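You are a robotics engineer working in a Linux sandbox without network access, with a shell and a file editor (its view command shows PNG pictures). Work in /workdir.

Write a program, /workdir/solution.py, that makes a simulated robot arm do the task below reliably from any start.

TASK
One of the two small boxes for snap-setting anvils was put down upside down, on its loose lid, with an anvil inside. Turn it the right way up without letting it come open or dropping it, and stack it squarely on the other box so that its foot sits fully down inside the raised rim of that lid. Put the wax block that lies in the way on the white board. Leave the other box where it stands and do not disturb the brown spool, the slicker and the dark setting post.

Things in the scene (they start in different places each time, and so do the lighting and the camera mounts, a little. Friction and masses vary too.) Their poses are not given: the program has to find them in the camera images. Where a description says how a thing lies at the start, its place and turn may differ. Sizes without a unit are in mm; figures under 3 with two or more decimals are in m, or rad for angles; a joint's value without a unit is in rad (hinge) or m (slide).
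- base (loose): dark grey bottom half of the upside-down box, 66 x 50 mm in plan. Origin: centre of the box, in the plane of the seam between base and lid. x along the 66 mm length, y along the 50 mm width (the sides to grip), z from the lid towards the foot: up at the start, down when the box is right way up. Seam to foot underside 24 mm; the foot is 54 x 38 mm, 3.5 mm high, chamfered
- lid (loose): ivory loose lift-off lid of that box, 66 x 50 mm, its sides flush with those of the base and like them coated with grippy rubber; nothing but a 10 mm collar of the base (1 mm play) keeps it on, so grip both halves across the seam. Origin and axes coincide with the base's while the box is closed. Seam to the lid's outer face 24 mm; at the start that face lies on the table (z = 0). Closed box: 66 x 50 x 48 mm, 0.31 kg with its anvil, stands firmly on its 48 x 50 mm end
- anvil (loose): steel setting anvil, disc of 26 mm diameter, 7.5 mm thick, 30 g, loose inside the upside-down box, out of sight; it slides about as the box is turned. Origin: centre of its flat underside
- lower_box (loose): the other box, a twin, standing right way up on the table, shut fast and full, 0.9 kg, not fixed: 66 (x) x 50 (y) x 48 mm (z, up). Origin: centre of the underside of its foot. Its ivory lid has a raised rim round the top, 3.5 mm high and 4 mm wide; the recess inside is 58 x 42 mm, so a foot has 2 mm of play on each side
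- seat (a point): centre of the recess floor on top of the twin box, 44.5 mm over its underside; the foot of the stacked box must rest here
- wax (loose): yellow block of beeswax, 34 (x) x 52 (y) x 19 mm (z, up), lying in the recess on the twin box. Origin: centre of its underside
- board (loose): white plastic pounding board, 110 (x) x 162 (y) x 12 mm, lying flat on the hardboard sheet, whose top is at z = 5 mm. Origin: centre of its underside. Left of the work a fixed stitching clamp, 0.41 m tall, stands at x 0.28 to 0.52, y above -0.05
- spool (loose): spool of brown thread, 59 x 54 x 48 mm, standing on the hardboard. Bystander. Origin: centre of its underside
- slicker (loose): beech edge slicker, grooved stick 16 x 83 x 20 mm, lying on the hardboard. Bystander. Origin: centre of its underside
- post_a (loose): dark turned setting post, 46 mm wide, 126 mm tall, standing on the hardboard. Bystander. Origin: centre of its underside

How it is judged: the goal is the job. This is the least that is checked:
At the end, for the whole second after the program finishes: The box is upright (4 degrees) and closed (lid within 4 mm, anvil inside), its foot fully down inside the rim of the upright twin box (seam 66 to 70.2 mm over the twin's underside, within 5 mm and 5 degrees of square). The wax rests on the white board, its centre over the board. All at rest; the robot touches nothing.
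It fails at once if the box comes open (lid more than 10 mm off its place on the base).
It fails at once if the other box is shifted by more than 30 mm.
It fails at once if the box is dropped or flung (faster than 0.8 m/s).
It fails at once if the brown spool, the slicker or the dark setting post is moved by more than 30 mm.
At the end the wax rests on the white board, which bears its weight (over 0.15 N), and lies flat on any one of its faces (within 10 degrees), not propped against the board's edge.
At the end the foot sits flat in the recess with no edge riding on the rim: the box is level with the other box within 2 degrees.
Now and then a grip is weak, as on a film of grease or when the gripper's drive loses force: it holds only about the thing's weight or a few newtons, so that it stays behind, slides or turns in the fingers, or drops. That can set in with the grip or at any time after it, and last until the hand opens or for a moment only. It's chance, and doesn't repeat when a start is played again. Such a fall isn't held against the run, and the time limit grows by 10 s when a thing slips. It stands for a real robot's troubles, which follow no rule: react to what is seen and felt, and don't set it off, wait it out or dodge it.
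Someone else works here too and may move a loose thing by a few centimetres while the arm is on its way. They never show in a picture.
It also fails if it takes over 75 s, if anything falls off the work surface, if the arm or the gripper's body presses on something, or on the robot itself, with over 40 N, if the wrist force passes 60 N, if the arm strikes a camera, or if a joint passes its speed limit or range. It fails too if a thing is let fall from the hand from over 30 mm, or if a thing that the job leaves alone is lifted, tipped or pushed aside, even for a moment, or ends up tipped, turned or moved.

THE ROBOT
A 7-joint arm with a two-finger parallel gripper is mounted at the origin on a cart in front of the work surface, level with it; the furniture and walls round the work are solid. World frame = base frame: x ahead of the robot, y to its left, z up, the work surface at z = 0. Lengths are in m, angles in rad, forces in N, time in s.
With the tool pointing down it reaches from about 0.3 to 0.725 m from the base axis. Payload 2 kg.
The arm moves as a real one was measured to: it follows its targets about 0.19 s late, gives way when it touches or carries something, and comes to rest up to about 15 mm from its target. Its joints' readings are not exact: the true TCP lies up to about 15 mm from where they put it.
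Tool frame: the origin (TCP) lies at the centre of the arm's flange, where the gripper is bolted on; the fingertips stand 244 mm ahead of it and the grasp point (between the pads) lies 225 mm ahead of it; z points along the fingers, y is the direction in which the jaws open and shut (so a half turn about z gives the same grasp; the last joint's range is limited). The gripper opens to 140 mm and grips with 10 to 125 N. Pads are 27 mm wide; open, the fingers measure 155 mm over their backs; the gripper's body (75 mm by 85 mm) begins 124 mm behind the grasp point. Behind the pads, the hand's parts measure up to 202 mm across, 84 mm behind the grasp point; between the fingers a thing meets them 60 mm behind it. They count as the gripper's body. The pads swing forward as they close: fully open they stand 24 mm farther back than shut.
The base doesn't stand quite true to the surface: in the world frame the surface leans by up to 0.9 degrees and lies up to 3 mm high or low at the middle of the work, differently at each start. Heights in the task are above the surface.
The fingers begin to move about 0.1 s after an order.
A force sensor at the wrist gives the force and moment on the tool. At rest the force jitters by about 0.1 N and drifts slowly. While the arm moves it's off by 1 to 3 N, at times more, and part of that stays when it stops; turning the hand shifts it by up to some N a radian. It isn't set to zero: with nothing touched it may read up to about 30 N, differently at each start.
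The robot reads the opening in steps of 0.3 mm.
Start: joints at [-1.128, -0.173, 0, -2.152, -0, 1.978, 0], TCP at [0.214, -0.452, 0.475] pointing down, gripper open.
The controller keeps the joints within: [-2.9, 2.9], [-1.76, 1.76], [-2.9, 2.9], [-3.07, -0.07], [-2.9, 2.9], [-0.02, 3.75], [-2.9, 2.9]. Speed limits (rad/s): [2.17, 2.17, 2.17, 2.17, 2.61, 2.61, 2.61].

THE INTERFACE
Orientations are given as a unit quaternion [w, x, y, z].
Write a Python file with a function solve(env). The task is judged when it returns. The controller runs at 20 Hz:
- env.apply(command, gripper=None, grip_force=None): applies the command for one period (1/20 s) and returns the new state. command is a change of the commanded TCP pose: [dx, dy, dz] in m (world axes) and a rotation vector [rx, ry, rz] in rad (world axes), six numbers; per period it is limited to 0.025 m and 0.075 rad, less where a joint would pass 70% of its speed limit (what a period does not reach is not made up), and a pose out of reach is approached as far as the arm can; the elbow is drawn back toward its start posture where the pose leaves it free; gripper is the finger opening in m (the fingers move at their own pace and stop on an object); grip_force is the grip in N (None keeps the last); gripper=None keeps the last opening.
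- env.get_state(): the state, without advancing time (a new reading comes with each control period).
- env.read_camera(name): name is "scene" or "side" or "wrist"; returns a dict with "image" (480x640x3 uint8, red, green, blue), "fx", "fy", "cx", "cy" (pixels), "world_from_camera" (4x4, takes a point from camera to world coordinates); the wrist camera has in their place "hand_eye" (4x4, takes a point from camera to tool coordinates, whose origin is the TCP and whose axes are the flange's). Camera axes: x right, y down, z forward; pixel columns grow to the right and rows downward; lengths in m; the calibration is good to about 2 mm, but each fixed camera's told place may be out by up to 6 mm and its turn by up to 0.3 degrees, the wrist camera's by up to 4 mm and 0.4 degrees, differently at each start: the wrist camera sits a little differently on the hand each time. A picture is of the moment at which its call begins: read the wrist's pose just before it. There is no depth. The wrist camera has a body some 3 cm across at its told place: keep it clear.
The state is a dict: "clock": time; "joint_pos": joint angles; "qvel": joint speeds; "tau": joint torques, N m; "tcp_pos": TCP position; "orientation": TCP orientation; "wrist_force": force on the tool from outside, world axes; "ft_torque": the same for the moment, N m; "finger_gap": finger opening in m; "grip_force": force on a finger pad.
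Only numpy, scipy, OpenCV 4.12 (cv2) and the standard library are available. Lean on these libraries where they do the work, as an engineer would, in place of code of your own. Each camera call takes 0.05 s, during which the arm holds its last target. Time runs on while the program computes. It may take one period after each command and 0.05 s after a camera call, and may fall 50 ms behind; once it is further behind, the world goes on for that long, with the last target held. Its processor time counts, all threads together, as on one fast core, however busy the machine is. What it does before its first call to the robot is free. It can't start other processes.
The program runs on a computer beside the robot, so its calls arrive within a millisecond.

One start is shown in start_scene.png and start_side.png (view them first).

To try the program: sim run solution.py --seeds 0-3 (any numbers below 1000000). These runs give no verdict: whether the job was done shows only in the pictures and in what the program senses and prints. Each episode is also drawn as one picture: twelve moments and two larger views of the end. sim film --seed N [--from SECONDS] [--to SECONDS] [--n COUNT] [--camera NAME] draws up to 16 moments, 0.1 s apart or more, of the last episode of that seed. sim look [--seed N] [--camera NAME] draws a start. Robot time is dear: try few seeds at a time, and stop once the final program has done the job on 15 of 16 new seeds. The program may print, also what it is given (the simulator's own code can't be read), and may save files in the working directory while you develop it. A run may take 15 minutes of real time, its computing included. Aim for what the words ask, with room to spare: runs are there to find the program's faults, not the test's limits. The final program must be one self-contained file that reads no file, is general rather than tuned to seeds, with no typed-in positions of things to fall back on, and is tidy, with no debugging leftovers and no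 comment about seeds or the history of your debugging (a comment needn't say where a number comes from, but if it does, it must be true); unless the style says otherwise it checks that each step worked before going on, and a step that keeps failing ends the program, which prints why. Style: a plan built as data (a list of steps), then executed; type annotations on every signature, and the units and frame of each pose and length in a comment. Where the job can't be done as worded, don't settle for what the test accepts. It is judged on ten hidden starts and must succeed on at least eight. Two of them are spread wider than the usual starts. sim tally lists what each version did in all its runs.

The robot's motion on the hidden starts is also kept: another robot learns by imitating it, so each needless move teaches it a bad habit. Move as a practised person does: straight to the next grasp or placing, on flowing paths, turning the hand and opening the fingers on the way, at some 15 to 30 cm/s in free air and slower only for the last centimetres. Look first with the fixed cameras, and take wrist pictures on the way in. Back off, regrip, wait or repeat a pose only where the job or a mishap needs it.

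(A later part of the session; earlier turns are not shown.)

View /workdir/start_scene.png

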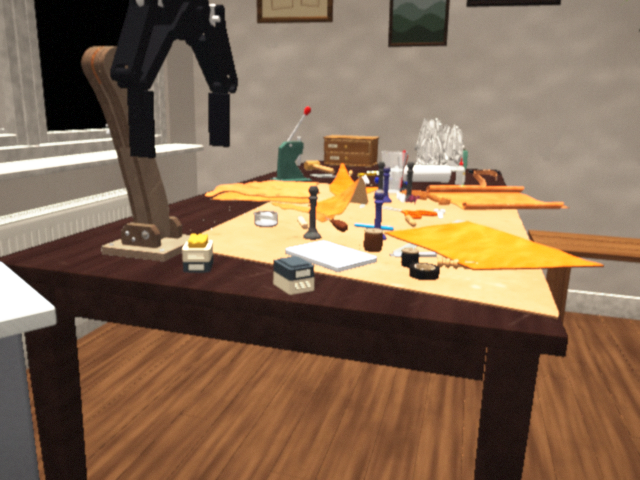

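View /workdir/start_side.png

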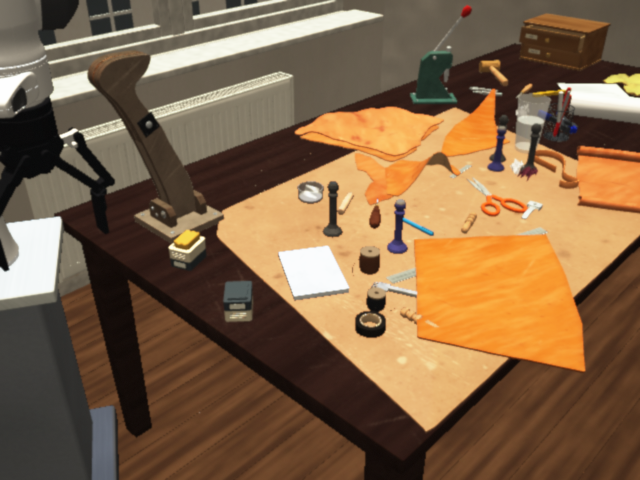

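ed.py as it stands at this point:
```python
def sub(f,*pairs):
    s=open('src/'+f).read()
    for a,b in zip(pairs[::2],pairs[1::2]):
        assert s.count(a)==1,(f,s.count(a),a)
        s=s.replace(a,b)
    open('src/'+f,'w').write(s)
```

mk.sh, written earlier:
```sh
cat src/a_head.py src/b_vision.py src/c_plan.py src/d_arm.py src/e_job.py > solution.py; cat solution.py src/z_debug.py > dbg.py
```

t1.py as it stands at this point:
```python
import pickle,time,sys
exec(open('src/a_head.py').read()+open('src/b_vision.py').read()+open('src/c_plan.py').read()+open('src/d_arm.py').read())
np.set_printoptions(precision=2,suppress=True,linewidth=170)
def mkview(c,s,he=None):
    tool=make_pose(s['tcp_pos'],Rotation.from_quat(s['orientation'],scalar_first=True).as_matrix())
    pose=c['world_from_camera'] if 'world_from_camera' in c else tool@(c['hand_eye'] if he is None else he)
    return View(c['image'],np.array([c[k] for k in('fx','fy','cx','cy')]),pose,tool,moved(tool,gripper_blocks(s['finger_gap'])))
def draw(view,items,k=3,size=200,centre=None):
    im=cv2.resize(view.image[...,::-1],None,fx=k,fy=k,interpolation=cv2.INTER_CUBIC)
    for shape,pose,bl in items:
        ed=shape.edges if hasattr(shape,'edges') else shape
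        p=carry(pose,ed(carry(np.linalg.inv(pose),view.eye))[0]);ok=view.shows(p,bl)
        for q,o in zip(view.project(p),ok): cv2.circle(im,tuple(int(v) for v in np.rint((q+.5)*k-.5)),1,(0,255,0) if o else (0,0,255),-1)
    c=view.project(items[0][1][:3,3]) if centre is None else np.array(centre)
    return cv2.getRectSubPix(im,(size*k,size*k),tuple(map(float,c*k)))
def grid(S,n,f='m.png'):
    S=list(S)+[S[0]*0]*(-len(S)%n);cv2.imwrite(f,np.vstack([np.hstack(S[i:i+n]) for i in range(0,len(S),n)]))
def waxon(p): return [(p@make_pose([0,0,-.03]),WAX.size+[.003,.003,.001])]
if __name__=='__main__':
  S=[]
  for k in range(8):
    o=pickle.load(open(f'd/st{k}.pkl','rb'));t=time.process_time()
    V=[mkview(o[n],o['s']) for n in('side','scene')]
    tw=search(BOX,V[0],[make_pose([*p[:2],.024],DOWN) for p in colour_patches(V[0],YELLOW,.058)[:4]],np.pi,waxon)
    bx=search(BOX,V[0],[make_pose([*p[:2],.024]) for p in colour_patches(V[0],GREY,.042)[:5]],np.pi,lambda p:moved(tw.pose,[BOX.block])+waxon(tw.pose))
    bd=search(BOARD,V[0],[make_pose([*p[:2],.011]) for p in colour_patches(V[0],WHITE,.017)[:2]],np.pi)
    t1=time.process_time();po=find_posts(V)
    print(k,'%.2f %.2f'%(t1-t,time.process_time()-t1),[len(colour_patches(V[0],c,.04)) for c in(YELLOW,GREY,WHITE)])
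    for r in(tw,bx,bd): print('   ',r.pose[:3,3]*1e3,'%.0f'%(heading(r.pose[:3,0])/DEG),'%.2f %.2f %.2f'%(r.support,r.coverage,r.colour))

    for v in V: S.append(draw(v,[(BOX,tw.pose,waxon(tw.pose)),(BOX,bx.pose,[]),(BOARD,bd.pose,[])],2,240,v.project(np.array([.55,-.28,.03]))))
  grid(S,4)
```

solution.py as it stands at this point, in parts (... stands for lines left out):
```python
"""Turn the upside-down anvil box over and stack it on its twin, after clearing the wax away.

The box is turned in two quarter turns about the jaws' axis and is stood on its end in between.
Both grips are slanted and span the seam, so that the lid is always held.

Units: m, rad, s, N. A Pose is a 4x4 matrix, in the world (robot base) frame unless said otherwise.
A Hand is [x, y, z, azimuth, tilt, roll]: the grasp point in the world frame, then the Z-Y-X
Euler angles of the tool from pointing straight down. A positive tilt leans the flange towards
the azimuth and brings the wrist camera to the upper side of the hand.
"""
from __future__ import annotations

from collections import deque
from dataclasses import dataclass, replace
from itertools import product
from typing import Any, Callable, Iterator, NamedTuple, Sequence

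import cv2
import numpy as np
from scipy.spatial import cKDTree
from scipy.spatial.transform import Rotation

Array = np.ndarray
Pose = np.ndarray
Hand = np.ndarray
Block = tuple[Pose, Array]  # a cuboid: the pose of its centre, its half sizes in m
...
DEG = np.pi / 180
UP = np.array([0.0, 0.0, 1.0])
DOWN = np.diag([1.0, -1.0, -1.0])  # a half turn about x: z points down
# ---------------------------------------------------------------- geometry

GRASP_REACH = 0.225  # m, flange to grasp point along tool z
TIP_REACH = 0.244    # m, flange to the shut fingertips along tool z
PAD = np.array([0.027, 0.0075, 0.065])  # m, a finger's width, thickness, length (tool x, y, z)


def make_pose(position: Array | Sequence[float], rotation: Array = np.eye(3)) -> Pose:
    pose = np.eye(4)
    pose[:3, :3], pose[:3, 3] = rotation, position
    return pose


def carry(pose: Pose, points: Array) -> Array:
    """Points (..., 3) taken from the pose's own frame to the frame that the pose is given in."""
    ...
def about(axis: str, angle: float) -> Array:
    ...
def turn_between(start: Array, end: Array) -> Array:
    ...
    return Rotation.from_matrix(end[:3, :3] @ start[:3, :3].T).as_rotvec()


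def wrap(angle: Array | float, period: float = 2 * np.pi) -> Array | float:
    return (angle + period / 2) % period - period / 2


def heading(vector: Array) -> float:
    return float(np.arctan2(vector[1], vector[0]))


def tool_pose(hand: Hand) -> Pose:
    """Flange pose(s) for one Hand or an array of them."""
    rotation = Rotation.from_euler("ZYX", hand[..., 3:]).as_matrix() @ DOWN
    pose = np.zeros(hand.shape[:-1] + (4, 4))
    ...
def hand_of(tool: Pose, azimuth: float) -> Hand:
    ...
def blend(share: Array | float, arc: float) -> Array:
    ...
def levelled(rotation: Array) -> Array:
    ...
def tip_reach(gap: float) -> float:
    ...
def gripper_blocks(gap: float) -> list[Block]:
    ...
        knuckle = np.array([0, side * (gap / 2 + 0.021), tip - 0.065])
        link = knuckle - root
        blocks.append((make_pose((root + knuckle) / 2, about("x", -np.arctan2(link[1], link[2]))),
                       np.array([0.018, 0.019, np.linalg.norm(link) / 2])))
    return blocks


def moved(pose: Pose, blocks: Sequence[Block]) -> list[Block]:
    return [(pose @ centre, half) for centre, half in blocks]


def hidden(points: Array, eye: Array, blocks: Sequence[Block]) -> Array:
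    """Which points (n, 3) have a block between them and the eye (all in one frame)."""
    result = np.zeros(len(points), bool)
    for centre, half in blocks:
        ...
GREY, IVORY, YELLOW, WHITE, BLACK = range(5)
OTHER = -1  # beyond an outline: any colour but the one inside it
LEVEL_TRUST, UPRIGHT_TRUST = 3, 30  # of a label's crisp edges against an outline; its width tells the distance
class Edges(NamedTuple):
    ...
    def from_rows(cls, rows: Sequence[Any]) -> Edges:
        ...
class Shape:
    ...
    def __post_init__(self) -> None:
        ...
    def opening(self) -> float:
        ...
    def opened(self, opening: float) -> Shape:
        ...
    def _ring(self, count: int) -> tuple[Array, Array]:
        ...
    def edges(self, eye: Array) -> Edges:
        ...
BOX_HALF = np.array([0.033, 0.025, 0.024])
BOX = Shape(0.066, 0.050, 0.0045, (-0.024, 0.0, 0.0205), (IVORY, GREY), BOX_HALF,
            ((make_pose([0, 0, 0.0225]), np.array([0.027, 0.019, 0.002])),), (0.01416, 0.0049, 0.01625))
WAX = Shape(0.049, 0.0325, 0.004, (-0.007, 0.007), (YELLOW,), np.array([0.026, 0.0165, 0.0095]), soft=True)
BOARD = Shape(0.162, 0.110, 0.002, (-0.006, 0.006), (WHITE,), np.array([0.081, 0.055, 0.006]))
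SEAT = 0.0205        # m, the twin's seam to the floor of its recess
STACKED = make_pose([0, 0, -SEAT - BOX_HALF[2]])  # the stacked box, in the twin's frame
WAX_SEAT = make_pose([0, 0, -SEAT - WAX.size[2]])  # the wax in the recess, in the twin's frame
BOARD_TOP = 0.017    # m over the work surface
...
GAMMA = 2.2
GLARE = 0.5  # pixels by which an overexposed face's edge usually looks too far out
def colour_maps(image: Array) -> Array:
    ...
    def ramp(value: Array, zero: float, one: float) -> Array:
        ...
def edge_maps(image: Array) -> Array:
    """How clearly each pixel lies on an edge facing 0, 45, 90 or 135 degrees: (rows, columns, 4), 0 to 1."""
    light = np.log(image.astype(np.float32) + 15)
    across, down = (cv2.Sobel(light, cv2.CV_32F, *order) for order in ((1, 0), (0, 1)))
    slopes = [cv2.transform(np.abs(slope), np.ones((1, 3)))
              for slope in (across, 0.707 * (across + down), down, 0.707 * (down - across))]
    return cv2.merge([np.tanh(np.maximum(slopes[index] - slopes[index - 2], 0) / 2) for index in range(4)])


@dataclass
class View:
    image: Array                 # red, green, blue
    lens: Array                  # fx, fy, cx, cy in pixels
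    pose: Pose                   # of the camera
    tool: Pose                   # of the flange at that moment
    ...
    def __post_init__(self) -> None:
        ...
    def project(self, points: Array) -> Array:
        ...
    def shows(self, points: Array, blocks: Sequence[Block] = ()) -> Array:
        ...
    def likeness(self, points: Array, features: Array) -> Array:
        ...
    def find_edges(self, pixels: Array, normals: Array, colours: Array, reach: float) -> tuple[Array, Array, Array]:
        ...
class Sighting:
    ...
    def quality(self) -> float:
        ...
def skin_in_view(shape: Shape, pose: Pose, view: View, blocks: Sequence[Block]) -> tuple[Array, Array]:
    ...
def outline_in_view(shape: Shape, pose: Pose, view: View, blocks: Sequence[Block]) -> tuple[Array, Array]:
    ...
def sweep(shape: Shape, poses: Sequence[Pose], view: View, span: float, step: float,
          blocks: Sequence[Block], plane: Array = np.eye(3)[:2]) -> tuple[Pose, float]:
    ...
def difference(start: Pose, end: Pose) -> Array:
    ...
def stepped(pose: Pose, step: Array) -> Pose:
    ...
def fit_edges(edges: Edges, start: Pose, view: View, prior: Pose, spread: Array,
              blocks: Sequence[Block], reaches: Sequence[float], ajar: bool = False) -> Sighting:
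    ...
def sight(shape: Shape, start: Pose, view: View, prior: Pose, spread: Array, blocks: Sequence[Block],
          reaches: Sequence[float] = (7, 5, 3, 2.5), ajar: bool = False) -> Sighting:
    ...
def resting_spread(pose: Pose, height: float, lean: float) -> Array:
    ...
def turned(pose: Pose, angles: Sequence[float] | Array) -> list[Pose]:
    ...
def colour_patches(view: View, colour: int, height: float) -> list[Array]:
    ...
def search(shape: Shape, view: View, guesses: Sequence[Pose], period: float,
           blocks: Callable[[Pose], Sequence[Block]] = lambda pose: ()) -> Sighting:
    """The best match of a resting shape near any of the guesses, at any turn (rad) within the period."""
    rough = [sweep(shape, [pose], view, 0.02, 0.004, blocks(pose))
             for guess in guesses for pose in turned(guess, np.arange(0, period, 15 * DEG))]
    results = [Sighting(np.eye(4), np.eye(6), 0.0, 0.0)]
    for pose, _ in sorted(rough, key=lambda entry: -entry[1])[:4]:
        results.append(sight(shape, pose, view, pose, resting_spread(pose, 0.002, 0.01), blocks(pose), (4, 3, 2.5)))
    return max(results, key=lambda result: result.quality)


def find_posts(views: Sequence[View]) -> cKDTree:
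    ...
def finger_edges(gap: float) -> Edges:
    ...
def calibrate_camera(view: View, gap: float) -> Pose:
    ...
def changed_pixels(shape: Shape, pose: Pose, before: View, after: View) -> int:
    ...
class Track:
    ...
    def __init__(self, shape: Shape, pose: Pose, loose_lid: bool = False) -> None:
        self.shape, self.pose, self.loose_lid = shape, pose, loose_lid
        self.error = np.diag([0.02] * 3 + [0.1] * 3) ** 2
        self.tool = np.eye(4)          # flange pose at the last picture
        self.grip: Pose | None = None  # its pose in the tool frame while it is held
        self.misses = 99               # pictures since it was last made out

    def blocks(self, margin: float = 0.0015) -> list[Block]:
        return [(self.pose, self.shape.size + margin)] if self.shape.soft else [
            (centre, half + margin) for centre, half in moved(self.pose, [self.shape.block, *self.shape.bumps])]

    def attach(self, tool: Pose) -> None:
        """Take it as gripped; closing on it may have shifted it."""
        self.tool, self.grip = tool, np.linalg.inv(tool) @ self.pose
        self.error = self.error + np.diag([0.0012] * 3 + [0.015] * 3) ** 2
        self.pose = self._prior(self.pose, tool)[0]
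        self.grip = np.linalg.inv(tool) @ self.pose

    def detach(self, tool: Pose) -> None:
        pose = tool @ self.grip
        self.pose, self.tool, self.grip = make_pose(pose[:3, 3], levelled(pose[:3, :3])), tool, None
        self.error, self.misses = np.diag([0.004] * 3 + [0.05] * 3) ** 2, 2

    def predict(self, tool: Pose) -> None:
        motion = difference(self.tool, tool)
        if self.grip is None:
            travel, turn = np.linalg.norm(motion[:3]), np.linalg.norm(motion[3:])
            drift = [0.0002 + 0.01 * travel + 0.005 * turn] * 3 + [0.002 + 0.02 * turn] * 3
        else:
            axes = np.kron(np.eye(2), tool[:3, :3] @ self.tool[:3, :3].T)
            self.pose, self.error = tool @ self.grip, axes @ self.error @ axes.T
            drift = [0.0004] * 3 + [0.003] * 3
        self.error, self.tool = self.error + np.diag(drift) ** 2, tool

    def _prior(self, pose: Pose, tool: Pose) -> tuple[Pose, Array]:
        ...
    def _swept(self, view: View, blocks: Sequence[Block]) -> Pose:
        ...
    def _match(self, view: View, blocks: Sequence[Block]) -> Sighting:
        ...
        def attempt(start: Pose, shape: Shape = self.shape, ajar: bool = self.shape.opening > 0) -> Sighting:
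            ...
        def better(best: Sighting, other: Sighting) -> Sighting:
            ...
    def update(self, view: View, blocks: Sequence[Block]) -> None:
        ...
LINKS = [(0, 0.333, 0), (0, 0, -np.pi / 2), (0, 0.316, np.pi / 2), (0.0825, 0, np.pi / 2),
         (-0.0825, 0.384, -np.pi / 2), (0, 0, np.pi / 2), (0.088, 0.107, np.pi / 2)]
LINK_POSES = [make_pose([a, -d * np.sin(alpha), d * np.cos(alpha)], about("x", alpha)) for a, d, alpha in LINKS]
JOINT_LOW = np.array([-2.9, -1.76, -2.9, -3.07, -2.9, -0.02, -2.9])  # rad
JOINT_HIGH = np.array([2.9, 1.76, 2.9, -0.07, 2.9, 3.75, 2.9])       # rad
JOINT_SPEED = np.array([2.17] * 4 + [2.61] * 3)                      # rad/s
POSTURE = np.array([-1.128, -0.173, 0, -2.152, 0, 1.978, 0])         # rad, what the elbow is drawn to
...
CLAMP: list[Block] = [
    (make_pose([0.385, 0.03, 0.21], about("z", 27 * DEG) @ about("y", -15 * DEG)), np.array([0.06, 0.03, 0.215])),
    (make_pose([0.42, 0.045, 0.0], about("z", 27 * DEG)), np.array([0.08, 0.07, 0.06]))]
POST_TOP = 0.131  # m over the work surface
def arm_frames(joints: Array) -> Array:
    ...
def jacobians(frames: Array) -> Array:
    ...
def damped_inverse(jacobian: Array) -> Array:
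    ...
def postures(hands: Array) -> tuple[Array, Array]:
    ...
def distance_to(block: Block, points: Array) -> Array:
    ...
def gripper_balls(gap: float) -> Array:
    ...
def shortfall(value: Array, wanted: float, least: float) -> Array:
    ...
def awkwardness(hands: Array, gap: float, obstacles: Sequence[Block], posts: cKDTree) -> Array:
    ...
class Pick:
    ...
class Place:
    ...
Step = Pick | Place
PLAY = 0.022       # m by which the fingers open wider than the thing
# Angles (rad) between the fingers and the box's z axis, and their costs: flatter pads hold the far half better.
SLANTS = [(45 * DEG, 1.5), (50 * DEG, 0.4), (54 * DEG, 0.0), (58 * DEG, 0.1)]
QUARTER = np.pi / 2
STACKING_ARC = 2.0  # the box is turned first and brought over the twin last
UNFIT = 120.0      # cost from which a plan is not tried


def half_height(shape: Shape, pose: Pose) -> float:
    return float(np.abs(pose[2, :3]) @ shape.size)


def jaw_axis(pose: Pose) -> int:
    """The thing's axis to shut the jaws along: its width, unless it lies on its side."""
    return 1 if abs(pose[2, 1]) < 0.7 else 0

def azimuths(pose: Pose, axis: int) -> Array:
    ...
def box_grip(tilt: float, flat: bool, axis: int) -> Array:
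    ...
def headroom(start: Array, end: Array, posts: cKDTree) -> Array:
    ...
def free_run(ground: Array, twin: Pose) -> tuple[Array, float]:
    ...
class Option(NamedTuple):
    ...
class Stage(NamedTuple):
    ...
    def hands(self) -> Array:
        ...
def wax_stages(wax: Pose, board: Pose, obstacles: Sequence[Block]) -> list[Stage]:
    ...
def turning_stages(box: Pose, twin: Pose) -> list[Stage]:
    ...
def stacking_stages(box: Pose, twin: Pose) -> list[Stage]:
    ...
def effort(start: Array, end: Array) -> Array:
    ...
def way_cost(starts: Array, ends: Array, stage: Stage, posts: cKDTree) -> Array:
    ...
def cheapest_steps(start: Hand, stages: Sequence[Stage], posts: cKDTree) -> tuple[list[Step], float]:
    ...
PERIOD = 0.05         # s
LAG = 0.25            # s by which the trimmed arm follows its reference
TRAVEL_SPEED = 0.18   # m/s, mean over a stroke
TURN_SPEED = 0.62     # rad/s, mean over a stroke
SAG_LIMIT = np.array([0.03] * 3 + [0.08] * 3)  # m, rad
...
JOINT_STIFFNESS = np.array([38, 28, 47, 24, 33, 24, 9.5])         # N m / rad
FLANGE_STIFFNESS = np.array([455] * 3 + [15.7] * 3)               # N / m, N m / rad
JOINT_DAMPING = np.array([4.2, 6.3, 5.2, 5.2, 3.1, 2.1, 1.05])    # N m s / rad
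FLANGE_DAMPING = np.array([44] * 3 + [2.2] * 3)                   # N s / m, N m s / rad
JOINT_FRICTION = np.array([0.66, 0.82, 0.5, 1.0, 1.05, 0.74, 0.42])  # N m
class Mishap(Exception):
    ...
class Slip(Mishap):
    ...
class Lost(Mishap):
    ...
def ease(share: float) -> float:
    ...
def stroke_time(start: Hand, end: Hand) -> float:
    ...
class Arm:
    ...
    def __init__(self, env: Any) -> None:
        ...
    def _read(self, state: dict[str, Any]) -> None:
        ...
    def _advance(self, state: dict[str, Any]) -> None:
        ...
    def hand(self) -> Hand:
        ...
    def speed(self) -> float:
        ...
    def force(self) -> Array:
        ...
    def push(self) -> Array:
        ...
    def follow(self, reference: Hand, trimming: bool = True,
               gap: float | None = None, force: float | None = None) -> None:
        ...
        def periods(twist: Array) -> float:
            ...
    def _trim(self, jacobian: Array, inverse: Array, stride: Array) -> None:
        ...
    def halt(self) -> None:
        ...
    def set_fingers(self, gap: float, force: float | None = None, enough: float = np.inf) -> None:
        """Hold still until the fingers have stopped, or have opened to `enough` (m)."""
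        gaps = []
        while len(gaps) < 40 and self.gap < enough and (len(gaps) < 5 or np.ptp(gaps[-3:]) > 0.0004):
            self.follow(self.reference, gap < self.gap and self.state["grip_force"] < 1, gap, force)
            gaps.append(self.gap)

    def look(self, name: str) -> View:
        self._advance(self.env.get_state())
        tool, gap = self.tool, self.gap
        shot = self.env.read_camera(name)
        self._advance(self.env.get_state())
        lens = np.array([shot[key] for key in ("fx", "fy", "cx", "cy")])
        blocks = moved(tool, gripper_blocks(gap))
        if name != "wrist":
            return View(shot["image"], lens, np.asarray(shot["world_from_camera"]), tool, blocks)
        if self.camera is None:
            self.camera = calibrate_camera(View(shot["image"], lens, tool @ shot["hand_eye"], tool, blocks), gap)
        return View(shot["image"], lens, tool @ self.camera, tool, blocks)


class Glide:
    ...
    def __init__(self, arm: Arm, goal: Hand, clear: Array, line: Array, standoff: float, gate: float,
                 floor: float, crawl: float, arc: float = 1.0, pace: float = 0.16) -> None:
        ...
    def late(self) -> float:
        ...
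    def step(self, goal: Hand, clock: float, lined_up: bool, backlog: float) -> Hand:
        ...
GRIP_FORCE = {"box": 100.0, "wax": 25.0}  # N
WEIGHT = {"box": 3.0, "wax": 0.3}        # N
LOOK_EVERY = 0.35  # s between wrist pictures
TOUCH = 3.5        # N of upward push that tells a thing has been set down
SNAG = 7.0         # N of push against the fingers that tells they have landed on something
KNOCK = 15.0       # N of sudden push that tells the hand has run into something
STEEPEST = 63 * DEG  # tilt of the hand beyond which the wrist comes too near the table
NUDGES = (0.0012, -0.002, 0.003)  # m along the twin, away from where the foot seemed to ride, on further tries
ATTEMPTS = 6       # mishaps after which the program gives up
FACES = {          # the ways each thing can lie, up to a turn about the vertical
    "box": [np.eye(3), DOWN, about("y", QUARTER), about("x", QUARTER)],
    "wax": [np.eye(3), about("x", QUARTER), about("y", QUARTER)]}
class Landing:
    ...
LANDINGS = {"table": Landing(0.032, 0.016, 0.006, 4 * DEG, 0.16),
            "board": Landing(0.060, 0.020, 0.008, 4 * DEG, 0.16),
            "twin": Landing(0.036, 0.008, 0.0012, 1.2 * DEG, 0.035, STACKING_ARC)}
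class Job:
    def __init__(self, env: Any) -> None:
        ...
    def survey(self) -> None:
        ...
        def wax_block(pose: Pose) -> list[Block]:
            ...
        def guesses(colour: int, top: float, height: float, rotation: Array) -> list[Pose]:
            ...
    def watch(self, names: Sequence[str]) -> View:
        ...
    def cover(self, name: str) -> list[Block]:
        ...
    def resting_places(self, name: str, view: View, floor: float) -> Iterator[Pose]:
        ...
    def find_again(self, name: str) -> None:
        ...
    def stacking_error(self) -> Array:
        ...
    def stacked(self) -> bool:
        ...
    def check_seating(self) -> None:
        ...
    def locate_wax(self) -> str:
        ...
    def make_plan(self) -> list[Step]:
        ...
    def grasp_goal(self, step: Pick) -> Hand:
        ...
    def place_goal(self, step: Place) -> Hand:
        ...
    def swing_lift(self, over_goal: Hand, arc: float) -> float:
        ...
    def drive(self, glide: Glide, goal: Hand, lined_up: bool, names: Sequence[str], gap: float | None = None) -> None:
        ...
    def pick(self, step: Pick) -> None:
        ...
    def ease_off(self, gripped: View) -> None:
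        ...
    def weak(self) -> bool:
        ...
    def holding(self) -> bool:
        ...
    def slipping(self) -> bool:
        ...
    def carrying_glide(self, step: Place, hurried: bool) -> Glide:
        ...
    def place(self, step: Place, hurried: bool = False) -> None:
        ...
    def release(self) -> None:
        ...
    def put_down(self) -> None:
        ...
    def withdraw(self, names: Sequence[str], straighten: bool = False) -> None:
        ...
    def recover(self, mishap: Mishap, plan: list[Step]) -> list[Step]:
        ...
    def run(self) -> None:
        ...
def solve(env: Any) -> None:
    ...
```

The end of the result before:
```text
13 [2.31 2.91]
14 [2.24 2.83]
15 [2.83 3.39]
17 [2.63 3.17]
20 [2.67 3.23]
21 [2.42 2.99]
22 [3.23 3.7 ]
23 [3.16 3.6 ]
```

```bash
cd /workdir; cat src/e_job.py; python3 - <<'E'
import ast,re
s=open('solution.py').read();t=ast.parse(s)
for n in ast.walk(t):
    if isinstance(n,ast.FunctionDef):
        if n.returns is None or any(a.annotation is None and a.arg not in('self','cls') for a in n.args.args): print('untyped',n.name)
        if len(re.findall(r'\b'+n.name+r'\b',s))<2: print('unused',n.name)
        for a in n.args.args:
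            if a.arg not in ('self','cls') and not any(isinstance(x,ast.Name) and x.id==a.arg for x in ast.walk(n)): print('unused arg',n.name,a.arg)
for n in t.body:
    if isinstance(n,ast.Assign):
        for x in ast.walk(n.targets[0]):
            if isinstance(x,ast.Name) and len(re.findall(r'\b'+x.id+r'\b',s))<2: print('unused',x.id)
E
```

```text
# ---------------------------------------------------------------- the job

GRIP_FORCE = {"box": 100.0, "wax": 25.0}  # N
WEIGHT = {"box": 3.0, "wax": 0.3}        # N
LOOK_EVERY = 0.35  # s between wrist pictures
TOUCH = 3.5        # N of upward push that tells a thing has been set down
SNAG = 7.0         # N of push against the fingers that tells they have landed on something
KNOCK = 15.0       # N of sudden push that tells the hand has run into something
STEEPEST = 63 * DEG  # tilt of the hand beyond which the wrist comes too near the table
NUDGES = (0.0012, -0.002, 0.003)  # m along the twin, away from where the foot seemed to ride, on further tries
ATTEMPTS = 6       # mishaps after which the program gives up
FACES = {          # the ways each thing can lie, up to a turn about the vertical
    "box": [np.eye(3), DOWN, about("y", QUARTER), about("x", QUARTER)],
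    "wax": [np.eye(3), about("x", QUARTER), about("y", QUARTER)]}


@dataclass(frozen=True)
class Landing:
    """How a thing is set down: heights in m over its resting place."""
    standoff: float  # at which it travels there
    gate: float      # that it passes only when lined up
    slack: float     # m, level distance that counts as lined up
    skew: float      # rad, turn that counts as lined up
    pace: float      # m/s, of the descent at most
    arc: float = 1.0  # see blend


LANDINGS = {"table": Landing(0.032, 0.016, 0.006, 4 * DEG, 0.16),
            "board": Landing(0.060, 0.020, 0.008, 4 * DEG, 0.16),
            "twin": Landing(0.036, 0.008, 0.0012, 1.2 * DEG, 0.035, STACKING_ARC)}


class Job:
    def __init__(self, env: Any) -> None:
        self.arm = Arm(env)
        self.things: dict[str, Track] = {}
        self.posts = cKDTree(np.zeros((0, 2)))  # m, world x and y
        self.wax_at = "twin"           # or "board" or "elsewhere"
        self.held: str | None = None
        self.first_grip = np.eye(4)    # the held thing in the tool frame, as it was taken
        self.ground = np.zeros(3)      # m, world: the table under the box where it last lay on it
        self.clear = np.zeros(3)       # m, world: how to draw clear before the next travel
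        self.rides: list[float] = []   # for each failed seating, the end of the twin's x (+-1) that the foot rode on
        self.looked = 0.0              # s, clock at the last wrist picture

    # ------------------------------------------------------------ looking

    def survey(self) -> None:
        """Find everything with the fixed cameras."""
        side, scene = self.arm.look("side"), self.arm.look("scene")
        self.posts = find_posts([side, scene])

        def wax_block(pose: Pose) -> list[Block]:
            return [(pose @ WAX_SEAT, WAX.size + 0.003)]

        def guesses(colour: int, top: float, height: float, rotation: Array) -> list[Pose]:
            return [make_pose([*point[:2], height], rotation) for point in colour_patches(side, colour, top)[:4]]

        twin = search(BOX, side, guesses(YELLOW, 0.058, BOX_HALF[2], DOWN), np.pi, wax_block)
        box = search(BOX, side, guesses(GREY, 0.042, BOX_HALF[2], np.eye(3)), np.pi,
                     lambda pose: [(twin.pose, BOX_HALF), *wax_block(twin.pose)])
        board = search(BOARD, side, guesses(WHITE, BOARD_TOP, BOARD_TOP - BOARD.size[2], np.eye(3)), np.pi)
        for name, shape, found in (("twin", BOX, twin), ("box", BOX, box), ("board", BOARD, board)):
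            if found.quality < 0.2:
                raise Mishap(f"the {name} is not to be seen")
            self.things[name] = Track(shape, found.pose, name == "box")
        self.things["wax"] = Track(WAX, twin.pose @ WAX_SEAT)
        self.ground = box.pose[:3, 3] - UP * BOX_HALF[2]

    def watch(self, names: Sequence[str]) -> View:
        """Take a wrist picture and update the named things from it."""
        self.looked = self.arm.clock
        view = self.arm.look("wrist")
        for track in self.things.values():
            track.predict(view.tool)
        for name in names:
            self.things[name].update(view, self.cover(name))
        if self.wax_at == "twin":
            self.things["wax"].pose = self.things["twin"].pose @ WAX_SEAT
        return view

    def cover(self, name: str) -> list[Block]:
        """The things that may hide the named one."""
        others = [track for other, track in self.things.items() if other not in (name, "board")]
        return [block for track in others for block in track.blocks()]

    def resting_places(self, name: str, view: View, floor: float) -> Iterator[Pose]:
        """Where the thing may lie, by the patches of its colour: on the twin, the board or the table at z = floor."""
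        shape, twin, board = self.things[name].shape, self.things["twin"].pose, self.things["board"].pose
        for rotation in FACES[name]:
            rest = floor + half_height(shape, make_pose([0, 0, 0], rotation))
            on_twin = np.r_[twin[:2, 3], rest + BOX_HALF[2] + SEAT]
            yield make_pose(on_twin, rotation)
            for point in colour_patches(view, shape.colours[-1], rest)[:4]:
                ray = (view.eye - point) / (view.eye - point)[2]
                if (np.abs(carry(np.linalg.inv(board), point + BOARD_TOP * ray)[:2]) < BOARD.size[:2]).all():
                    yield make_pose(point + BOARD_TOP * ray, rotation)
                elif np.linalg.norm(point + (on_twin[2] - rest) * ray - on_twin) > 0.035 or name == "box":
                    yield make_pose(point, rotation)

    def find_again(self, name: str) -> None:
        """Find a thing that is not where it was thought to be, on whichever face it lies."""
        shape, table = self.things[name].shape, self.things["twin"].pose[2, 3] - BOX_HALF[2]
        for camera, floor in (("wrist", table), ("side", 0.0), ("scene", 0.0)):
            view = self.arm.look(camera)
            found = search(shape, view, list(self.resting_places(name, view, floor)),
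                           2 * np.pi if name == "box" else np.pi, lambda pose: self.cover(name))
            if found.quality > 0.58 and found.coverage > 0.4:
                self.things[name] = Track(shape, make_pose((table - floor) * UP) @ found.pose, name == "box")
                return
        raise Lost(f"the {name} is not to be seen, or has come apart")

    def stacking_error(self) -> Array:
        """The box's pose off its seat: 3 m, 3 rad, in the twin's axes."""
        relative = np.linalg.inv(self.things["twin"].pose) @ self.things["box"].pose
        if relative[0, 0] < 0:
            relative = relative @ make_pose([0, 0, 0], about("z", np.pi))
        return difference(STACKED, relative)

    def stacked(self) -> bool:
        """Whether the foot is in the recess. On the rim the box is at least 2 mm high, or one end of it if let go."""
        error = self.stacking_error()
        if not (np.abs(error) < [0.005, 0.004, 0.004, 4 * DEG, 4 * DEG, 5 * DEG]).all():
            return False
        # The steeper the camera looks down, the more an error in distance passes for height.
        sight_line = (self.arm.tool @ self.arm.camera - self.things["box"].pose)[:3, 3]
        height, lean = -error[2] - 0.004 * sight_line[2] / np.linalg.norm(sight_line), np.abs(error[3:5])
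        if self.held:
            return height < 0.0015
        return height + lean @ BOX_HALF[1::-1] < 0.0015 and lean.max() < 1.8 * DEG

    def check_seating(self) -> None:
        """Raises a Mishap if the box is not stacked, and notes which way to nudge it next time."""
        if not self.stacked():
            error = self.stacking_error()
            self.rides.append(np.sign(error[0] if self.held else error[4]))
            raise Mishap("the foot is not down in the recess")

    def locate_wax(self) -> str:
        """What the wax lies on, by its last known pose."""
        wax = self.things["wax"].pose
        on_board = carry(np.linalg.inv(self.things["board"].pose), wax[:3, 3])
        if (np.abs(on_board[:2]) < BOARD.size[:2] - 0.015).all() and np.abs(wax[2, :3]).max() > 0.99:
            return "board"
        in_recess = difference(self.things["twin"].pose @ WAX_SEAT, wax)[:3]
        return "twin" if np.linalg.norm(in_recess[:2]) < 0.008 and abs(wax[2, 2]) > 0.9 else "elsewhere"

    # ------------------------------------------------------------ planning

    def make_plan(self) -> list[Step]:
        """The steps that remain, from where things now lie."""
        box, twin, wax, board = (self.things[name].pose for name in ("box", "twin", "wax", "board"))
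        stages = []
        if self.wax_at != "board":
            obstacles = [(box, BOX_HALF)] + ([(twin, BOX_HALF)] if wax[2, 3] < twin[2, 3] + 0.015 else [])
            stages += wax_stages(wax, board, obstacles)
        if not self.stacked():
            stages += (turning_stages if box[2, 2] > 0.7 else stacking_stages)(box, twin)
        steps, cost = cheapest_steps(self.arm.reference, stages, self.posts)
        if cost > UNFIT:
            raise Mishap("there is no safe way to reach the things where they lie")
        return steps

    def grasp_goal(self, step: Pick) -> Hand:
        track = self.things[step.thing]
        axis = jaw_axis(track.pose)
        azimuth = step.azimuth + wrap(heading(track.pose[:3, axis]) + QUARTER - step.azimuth, np.pi)
        goal = np.r_[track.pose[:3, 3], azimuth, step.tilt, 0.0]
        rotation = tool_pose(goal)[:3, :3]
        if step.thing == "box":
            goal[:3] += rotation @ box_grip(step.tilt, abs(track.pose[2, 2]) > 0.7, axis)
        else:  # the fingers' lowest corner stays clear of the rim or of the ground
            goal[:3] += UP * (0.0075 + PAD[0] / 2 * abs(np.sin(step.tilt)) - half_height(WAX, track.pose))
            goal[:3] -= rotation[:, 2] * (tip_reach(2 * WAX.size[axis]) - GRASP_REACH)
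        return goal

    def place_goal(self, step: Place) -> Hand:
        """The Hand that brings the thing, as it sits in the fingers, to rest."""
        track = self.things[step.thing]
        rotation = levelled((tool_pose(np.array([0, 0, 0, step.azimuth, step.tilt, 0])) @ track.grip)[:3, :3])
        rest = half_height(track.shape, make_pose([0, 0, 0], rotation))
        if step.onto == "twin":
            pose = self.things["twin"].pose @ STACKED
            if pose[:3, 0] @ rotation[:, 0] < 0:
                pose = pose @ make_pose([0, 0, 0], about("z", np.pi))
            if self.rides:
                nudge = -self.rides[0] * NUDGES[(len(self.rides) - 1) % len(NUDGES)]
                pose = make_pose(nudge * self.things["twin"].pose[:3, 0]) @ pose
        elif step.onto == "board":
            pose = make_pose(carry(self.things["board"].pose, np.array([*step.spot, BOARD.size[2] + rest])), rotation)
        else:
            way, length = free_run(self.ground, self.things["twin"].pose)
            pose = make_pose(self.ground + way * np.clip(step.spot[0], 0, length) + rest * UP, rotation)
        return hand_of(pose @ np.linalg.inv(track.grip), step.azimuth)

    def swing_lift(self, over_goal: Hand, arc: float) -> float:
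        """How far (m) to lift the held box so that it clears table and twin as it swings to the Hand."""
        start, twin = self.arm.reference, self.things["twin"].pose
        shares = np.linspace(0, 0.75, 16)
        hands = start + blend(shares[:, None], arc) * (over_goal - start)
        poses = tool_pose(hands) @ self.things["box"].grip
        lowest = poses[:, 2, 3] - np.abs(poses[:, 2, :3]) @ BOX_HALF
        in_twin = np.linalg.inv(twin) @ poses
        apart = np.abs(in_twin[:, :2, 3]) - np.abs(in_twin[:, :2, :3]) @ BOX_HALF - BOX_HALF[:2]
        below = np.where(apart.max(1) < 0.025, twin[2, 3] + BOX_HALF[2], self.ground[2])
        return float(np.max((below + 0.015 - lowest) / (1 - shares)))

    # ------------------------------------------------------------ acting

    def drive(self, glide: Glide, goal: Hand, lined_up: bool, names: Sequence[str], gap: float | None = None) -> None:
        """One period of a glide. A picture halts the orders for a period, so they run ahead of it by half."""
        due = self.arm.clock + 1.5 * PERIOD > self.looked + LOOK_EVERY
        until = self.arm.clock + PERIOD * (1.5 if due else 1.0)
        self.arm.follow(glide.step(goal, until, lined_up, self.arm.backlog), gap=gap)
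        if due:
            self.watch(names)

    def pick(self, step: Pick) -> None:
        arm, track = self.arm, self.things[step.thing]
        guide = "twin" if step.thing == "wax" and self.wax_at == "twin" else step.thing
        width, goal = 2 * track.shape.size[jaw_axis(track.pose)], self.grasp_goal(step)
        line = -tool_pose(goal * [1, 1, 1, 1, 0.4, 1])[:3, 2]
        straddling = np.linalg.norm(goal[:3] - arm.reference[:3]) < 0.025 and abs(goal[3] - arm.reference[3]) < 8 * DEG
        if straddling:  # the open fingers only swing over
            glide = Glide(arm, goal, np.zeros(3), line, 0.0, -np.inf, 0.0, 0.03)
        else:
            gate = (track.pose[2, 3] + half_height(track.shape, track.pose) + 0.03 - goal[2]) / line[2]
            lowest = headroom(arm.reference, goal, self.posts)
            clear = self.clear + UP * max(0.0, lowest - arm.reference[2] - self.clear[2])
            glide = Glide(arm, goal, clear, line, max(gate + 0.04, (lowest - goal[2]) / line[2]), gate, 0.0, 0.03)
        free = arm.force  # N, as last read well short of the grasp
        while True:
            goal = self.grasp_goal(step)
            if glide.height > 0.02 or straddling and glide.late < -0.5:
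                free = arm.force
            error = goal - arm.hand
            across = abs(error[:3] @ arm.tool[:3, 1])
            aside = np.linalg.norm(error[:3] - line * (error[:3] @ line))
            seen = self.things[guide].misses < 2
            allowance = max(1.0, glide.late / 1.2)
            arrived = glide.height <= 0 < glide.late and arm.speed < 0.025 and np.abs(error[3:]).max() < 3 * DEG
            if arrived and seen and across < 0.002 * allowance and np.linalg.norm(error[:3]) < 0.0025 * allowance:
                break
            if glide.late > 4.0 or (glide.late > 0.5 and self.things[guide].misses > 4):
                raise Mishap(f"could not line up on the {step.thing}")
            if np.linalg.norm(arm.push) > KNOCK or (arm.force - free)[2] > SNAG:
                raise Mishap(f"the fingers met something on the way to the {step.thing}")
            self.drive(glide, goal, seen and across < 0.006 and aside < 0.012 and abs(error[3]) < 5 * DEG,
                       sorted({"twin", guide}), width + PLAY + 0.008 * straddling)
        arm.set_fingers(0.0, GRIP_FORCE[step.thing])
        self.held, arm.load = step.thing, WEIGHT[step.thing]
        if step.thing == "wax":
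            self.wax_at = "elsewhere"
        elif np.linalg.norm((track.pose - self.things["twin"].pose)[:2, 3]) > 0.05:
            self.ground = track.pose[:3, 3] - UP * half_height(BOX, track.pose)
        track.attach(arm.tool)
        view = self.watch([step.thing])
        self.first_grip = track.grip
        if not -0.007 < arm.gap - width < 0.003:
            self.release()
            raise Mishap(f"the fingers did not close on the {step.thing}'s sides")
        if step.thing == "box":
            self.ease_off(view)

    def ease_off(self, gripped: View) -> None:
        """Begin the lift gently and see that both halves come, while the collar still keeps them together."""
        arm, pose, start = self.arm, self.things["box"].pose, self.arm.reference
        height = arm.hand[2]
        for rise in np.minimum(np.arange(1, 21) * 0.001, 0.0065):
            if self.weak():
                raise Slip("the grip is weak")
            arm.follow(start + np.r_[rise * UP, 0, 0, 0])
            if arm.hand[2] - height > 0.003:
                break
        if changed_pixels(BOX, pose, gripped, self.watch(["box"])) > 220:
            raise Slip("the box does not come along whole")

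    def weak(self) -> bool:
        return self.arm.state["grip_force"] < 0.75 * GRIP_FORCE[self.held]

    def holding(self) -> bool:
        """Whether the fingers are still kept apart by the thing."""
        track = self.things[self.held]
        return self.arm.gap > 2 * track.shape.size[np.abs(track.grip[1, :3]).argmax()] - 0.008

    def slipping(self) -> bool:
        track = self.things[self.held]
        slip = difference(self.first_grip, track.grip)
        return self.weak() or track.misses > 1 or np.linalg.norm(slip[:3]) > 0.004 or np.linalg.norm(slip[3:]) > 5 * DEG

    def carrying_glide(self, step: Place, hurried: bool) -> Glide:
        arm, goal, landing = self.arm, self.place_goal(step), LANDINGS[step.onto]
        standoff = max(landing.standoff, headroom(arm.reference, goal, self.posts) * (step.thing == "wax") - goal[2])
        if hurried:
            lift, standoff = 0.0, max(arm.reference[2] - goal[2], 0.0)
        elif step.onto == "twin" and np.linalg.norm((goal - arm.reference)[:3]) < 0.015:  # only to be seated again
            lift, standoff = 0.008, 0.011
        elif step.thing == "box":
            lift = max(self.swing_lift(goal + np.r_[standoff * UP, 0, 0, 0], landing.arc), 0.0)
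        else:
            lift = max(goal[2] + standoff - arm.reference[2], 0.045)
        floor = -0.014 if hurried else -0.025
        return Glide(arm, goal, UP * lift, UP, standoff, landing.gate, floor, 0.02, landing.arc, landing.pace)

    def place(self, step: Place, hurried: bool = False) -> None:
        """Carry the held thing to its place and let go; hurried, it is not lifted or watched for slip."""
        arm, landing, glide = self.arm, LANDINGS[step.onto], self.carrying_glide(step, hurried)
        names = [step.thing] + [step.onto] * (step.onto != "table")
        while True:
            goal = self.place_goal(step)
            error, allowance = goal - arm.hand, max(1.0, glide.late / 1.5)
            if not self.holding():
                raise Slip(f"the {step.thing} is gone from the fingers")
            descending = hurried or glide.late > -0.3 and glide.time > glide.clear_time + 0.3
            if descending and -error[2] < landing.gate + 0.004 and arm.push[2] > TOUCH:
                break
            if glide.height <= glide.floor and (hurried or self.slipping()):
                break
            far = np.linalg.norm(error[:2]) > 0.06 if step.onto == "twin" else glide.late < -0.5
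            if step.thing == "box" and not hurried and (far and self.slipping() or abs(goal[4]) > STEEPEST):
                raise Slip("the box is slipping")
            if glide.late > 5.0 or glide.height <= glide.floor or glide.time > 0.9 and np.linalg.norm(arm.push) > KNOCK:
                raise Mishap(f"could not set the {step.thing} on the {step.onto}")
            seen = self.things[names[-1]].misses < 2 or step.onto != "twin" and glide.late > 0.7
            lined_up = (np.linalg.norm(error[:2]) < landing.slack * allowance
                        and np.abs(error[3:]).max() < landing.skew * allowance)
            goal[4] = np.clip(goal[4], -STEEPEST, STEEPEST)
            self.drive(glide, goal, seen and lined_up or hurried and glide.late > 0.2, names)
        arm.halt()
        arm.follow(arm.reference, False)
        if step.onto == "twin":
            self.watch(names)
            if not self.slipping() and len(self.rides) < len(NUDGES):  # else it is judged once it stands free
                self.check_seating()
        self.release()
        if step.thing == "wax":
            self.watch(["wax"])
            self.wax_at = self.locate_wax()
            if self.wax_at != "board" or self.things["wax"].misses:
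                raise Mishap("the wax does not lie flat on the board")

    def release(self) -> None:
        arm = self.arm
        self.things[self.held].detach(arm.tool)
        self.held = None
        arm.set_fingers(arm.gap + PLAY + 0.003, enough=arm.gap + PLAY / 2)
        arm.load, self.clear = 0.0, 0.055 * UP - 0.025 * arm.tool[:3, 2]

    def put_down(self) -> None:
        """Set the slipping box on the table at once, on the face that is nearest to it."""
        arm = self.arm
        run = (self.things["box"].pose[:3, 3] - self.ground) @ free_run(self.ground, self.things["twin"].pose)[0]
        arm.halt()
        step = Place("box", "table", *arm.reference[3:5], (run, 0.0))
        tilt = self.place_goal(step)[4]
        self.place(replace(step, tilt=tilt - QUARTER * np.sign(tilt) * (abs(tilt) > STEEPEST)), hurried=True)

    def withdraw(self, names: Sequence[str], straighten: bool = False) -> None:
        """Draw the open hand up and back, watching the named things; straightened, it has a wider view."""
        arm, way = self.arm, 0.045 * UP - 0.045 * self.arm.tool[:3, 2] * (not straighten)
        goal = (arm.reference + np.r_[way, 0, 0, 0]) * [1, 1, 1, 1, 0.5 if straighten else 1, 1]
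        glide = Glide(arm, goal, way, UP, 0.0, -np.inf, 0.0, 0.0)
        while glide.time < glide.clear_time + 0.15 or glide.late < 0:
            self.drive(glide, goal, True, names)
        self.clear = np.zeros(3)

    def recover(self, mishap: Mishap, plan: list[Step]) -> list[Step]:
        """Bring things to a known state after the plan's first step failed; returns the new plan."""
        name = plan[0].thing if plan else "box"
        if self.held and self.holding():
            if not isinstance(mishap, Slip):
                return plan
            self.put_down()
            self.watch(["box"])
            if not self.things["box"].misses:
                return self.make_plan()
        if self.held:
            self.release()
        self.arm.halt()
        lost = isinstance(mishap, Lost)
        if self.arm.reference[2] < (0.22 if lost else 0.11):
            self.withdraw(["twin"], lost)
        if name == "box":
            self.watch(["twin", "box"])
        if name == "wax" or self.things["box"].misses:
            self.find_again(name)
        if name == "wax":
            self.wax_at = self.locate_wax()
        return self.make_plan()

    def run(self) -> None:
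        self.survey()
        self.watch(["twin"])
        plan, trouble = self.make_plan(), None
        for _ in range(ATTEMPTS + 1):
            try:
                if trouble:
                    plan = self.recover(trouble, plan)
                while plan:
                    (self.pick if isinstance(plan[0], Pick) else self.place)(plan[0])
                    plan.pop(0)
                if self.clear.any():
                    self.withdraw(["box", "twin"])
                if self.things["box"].misses > 1 and not trouble:
                    raise Mishap("the box is not to be seen on the twin")
                self.check_seating()
                error = self.stacking_error()
                print(f"Done: the wax is on the board and the box is stacked, {np.round(error[:3] * 1000, 1)} mm and "
                      f"{np.round(error[3:] / DEG, 1)} degrees off its seat as the wrist camera sees it.")
                return
            except Mishap as mishap:
                print(f"At {self.arm.clock:.1f} s: {mishap}.")
                trouble = mishap
        raise Mishap(f"after {ATTEMPTS} more tries {trouble}")


def solve(env: Any) -> None:
    try:
        Job(env).run()
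    except Mishap as mishap:
        print(f"Giving up: {mishap}.")
```

```bash
cd /workdir; python3 - <<'E'
from ed import sub
sub('a_head.py','from typing import Any, Callable, Iterator','from operator import attrgetter, itemgetter\nfrom typing import Any, Iterator',
'Units: m, rad, s, N. A Pose is a 4x4 matrix, in the world (robot base) frame unless said otherwise.','Units: m, rad, s, N. A Pose is a 4x4 matrix; poses and points are in the world (robot base) frame\nunless said otherwise.',
'def make_pose(position: Array | Sequence[float], rotation: Array = np.eye(3)) -> Pose:\n','def make_pose(position: Array | Sequence[float], rotation: Array = np.eye(3)) -> Pose:\n    """From a position (m) and a rotation matrix, in whichever frame they share."""\n',
'def moved(pose: Pose, blocks: Sequence[Block]) -> list[Block]:\n','def moved(pose: Pose, blocks: Sequence[Block]) -> list[Block]:\n    """Blocks taken from the pose\'s own frame to the frame that the pose is given in."""\n',
'def heading(vector: Array) -> float:\n','def heading(vector: Array) -> float:\n    """Angle (rad) of a vector about z, from x."""\n')
sub('b_vision.py','''           blocks: Callable[[Pose], Sequence[Block]] = lambda pose: ()) -> Sighting:
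    """The best match of a resting shape near any of the guesses, at any turn (rad) within the period."""
    rough = [sweep(shape, [pose], view, 0.02, 0.004, blocks(pose))
''','''           blocks: Sequence[Block] = (), load: Sequence[Block] = ()) -> Sighting:
    """The best match of a resting shape near any of the guesses, at any turn (rad) within the period.

    It may be hidden by the blocks (world frame) and by the load that lies on it (its own frame).
    """
    rough = [sweep(shape, [pose], view, 0.02, 0.004, [*blocks, *moved(pose, load)])
''','''key=lambda entry: -entry[1])[:4]:
        results.append(sight(shape, pose, view, pose, resting_spread(pose, 0.002, 0.01), blocks(pose), (4, 3, 2.5)))
    return max(results, key=lambda result: result.quality)''','''key=itemgetter(1), reverse=True)[:4]:
        cover = [*blocks, *moved(pose, load)]
        results.append(sight(shape, pose, view, pose, resting_spread(pose, 0.002, 0.01), cover, (4, 3, 2.5)))
    return max(results, key=attrgetter("quality"))''',
'''    pose: Pose                   # of the camera
    tool: Pose                   # of the flange at that moment''','''    pose: Pose                   # of the camera, world frame
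    tool: Pose                   # of the flange at that moment, world frame''','    pose: Pose\n    error: Array ','    pose: Pose       # world frame\n    error: Array ',
'''    def blocks(self, margin: float = 0.0015) -> list[Block]:
''','''    def blocks(self, margin: float = 0.0015) -> list[Block]:
        """The room it takes up (world frame), with a margin (m)."""
''','''    def detach(self, tool: Pose) -> None:
''','''    def detach(self, tool: Pose) -> None:
        """Take it as let go, and as settled on its nearest face."""
''','''    def predict(self, tool: Pose) -> None:
''','''    def predict(self, tool: Pose) -> None:
        """Bring the estimate up to the flange's new pose (world frame)."""
''')
sub('c_plan.py','def half_height(shape: Shape, pose: Pose) -> float:\n','def half_height(shape: Shape, pose: Pose) -> float:\n    """From the thing\'s origin down to its lowest corner (m, world z)."""\n')
sub('e_job.py','''        def wax_block(pose: Pose) -> list[Block]:
            return [(pose @ WAX_SEAT, WAX.size + 0.003)]

''','','''        self.posts = find_posts([side, scene])
''','''        self.posts, wax = find_posts([side, scene]), [(WAX_SEAT, WAX.size + 0.003)]
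''','''rotation: Array) -> list[Pose]:
''','''rotation: Array) -> list[Pose]:
            """Poses under the patches of a colour; top and height: world z (m) of the patch and of the origin."""
''','np.pi, wax_block)','np.pi, load=wax)','lambda pose: [(twin.pose, BOX_HALF), *wax_block(twin.pose)])','[(twin.pose, BOX_HALF), *moved(twin.pose, wax)])','lambda pose: self.cover(name))','self.cover(name))',
'''    def grasp_goal(self, step: Pick) -> Hand:
''','''    def grasp_goal(self, step: Pick) -> Hand:
        """The Hand that grips the thing where it is now seen."""
''','''    def pick(self, step: Pick) -> None:
''','''    def pick(self, step: Pick) -> None:
        """Glide to the grasp, guided by wrist pictures, shut the fingers and check the grip."""
''','''    def slipping(self) -> bool:
''','''    def slipping(self) -> bool:
        """Whether the grip has lost force, or the thing has slid or turned in it."""
''','''    def carrying_glide(self, step: Place, hurried: bool) -> Glide:
''','''    def carrying_glide(self, step: Place, hurried: bool) -> Glide:
        """The move to the place; lift, standoff and floor are heights in m, along world z."""
''','''    def release(self) -> None:
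''','''    def release(self) -> None:
        """Open the fingers; the hand draws clear as part of its next move."""
''','''    def run(self) -> None:
''','''    def run(self) -> None:
        """Survey, plan, then execute the steps; after a mishap, plan again from where things lie."""
''','''            if glide.height <= glide.floor and (hurried or self.slipping()):
                break
''','''            stuck = glide.height <= glide.floor or glide.late > 5.0
            knocked = glide.time > 0.9 and np.linalg.norm(arm.push) > KNOCK
            if hurried and (stuck or knocked) or glide.height <= glide.floor and self.slipping():
                break
''','''            if glide.late > 5.0 or glide.height <= glide.floor or glide.time > 0.9 and np.linalg.norm(arm.push) > KNOCK:
''','''            if stuck or knocked:
''','''        if step.onto == "twin":
            self.watch(names)''','''        if step.onto == "twin" and not hurried:
            self.watch(names)''','''        """Set the slipping box on the table at once, on the face that is nearest to it."""
        arm = self.arm
        run = (self.things["box"].pose[:3, 3] - self.ground) @ free_run(self.ground, self.things["twin"].pose)[0]
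        arm.halt()
        step = Place("box", "table", *arm.reference[3:5], (run, 0.0))
''','''        """Set the slipping box down at once: on the twin if it is over it, else on the table on its nearest face."""
        arm, box, twin = self.arm, self.things["box"].pose, self.things["twin"].pose
        over_twin = np.linalg.norm((box - twin)[:2, 3]) < 0.02 and box[2, 2] < -0.95
        run = (box[:3, 3] - self.ground) @ free_run(self.ground, twin)[0]
        arm.halt()
        step = Place("box", "twin" if over_twin else "table", *arm.reference[3:5], (run, 0.0))
''',' > 1 and not trouble:',' > 1:')
sub('d_arm.py','''    def look(self, name: str) -> View:
''','''    def look(self, name: str) -> View:
        """A picture from the named camera; the wrist camera is calibrated on its first."""
''')
E
sh mk.sh; grep -n lambda solution.py; awk 'length>120{print FILENAME":"FNR": "$0}' solution.py; python3 -m pyflakes solution.py; sim run solution.py --seeds 1000-1003
```

```text
seed 1000: ran (30.07 s, 0.47 s of it while the program computed)
  peaks (forces smoothed over 0.04 s; joint_speed as a share of its limit): {'wrist_N': 6.53, 'joint_speed': 0.51}; upsets: ['board was moved 30 mm at 2.1 s']
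  printed:
    At 20.0 s: the grip is weak.
    Done: the wax is on the board and the box is stacked, [-0.4  1.2 -0.5] mm and [-0.1 -0.1  1.7] degrees off its seat as the wrist camera sees it.
seed 1001: ran (28.42 s, 0.42 s of it while the program computed)
  peaks (forces smoothed over 0.04 s; joint_speed as a share of its limit): {'wrist_N': 8.24, 'joint_speed': 0.52}; upsets: ['board was moved 31 mm at 4.6 s']
  printed:
    Done: the wax is on the board and the box is stacked, [-1.  -0.6 -0.7] mm and [ 0.1 -0.   0.8] degrees off its seat as the wrist camera sees it.
seed 1002: ran (29.1 s, 0.45 s of it while the program computed)
  peaks (forces smoothed over 0.04 s; joint_speed as a share of its limit): {'wrist_N': 7.04, 'joint_speed': 0.5}
  printed:
    At 16.6 s: the grip is weak.
    Done: the wax is on the board and the box is stacked, [-0.5  0.1 -0.4] mm and [-0.2  0.3 -0. ] degrees off its seat as the wrist camera sees it.
seed 1003: ran (28.46 s, 0.51 s of it while the program computed)
  peaks (forces smoothed over 0.04 s; joint_speed as a share of its limit): {'wrist_N': 6.28, 'joint_speed': 0.52}; upsets: ['board was moved 34 mm at 4.3 s']
  printed:
    Done: the wax is on the board and the box is stacked, [ 0.   0.3 -0.6] mm and [-0.   0.3  1.1] degrees off its seat as the wrist camera sees it.
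seed 1000 drawn, picture: /workdir/pics/film_42_1000.png
seed 1001 drawn, picture: /workdir/pics/film_42_1001.png
seed 1002 drawn, picture: /workdir/pics/film_42_1002.png
seed 1003 drawn, picture: /workdir/pics/film_42_1003.png
4 run
```

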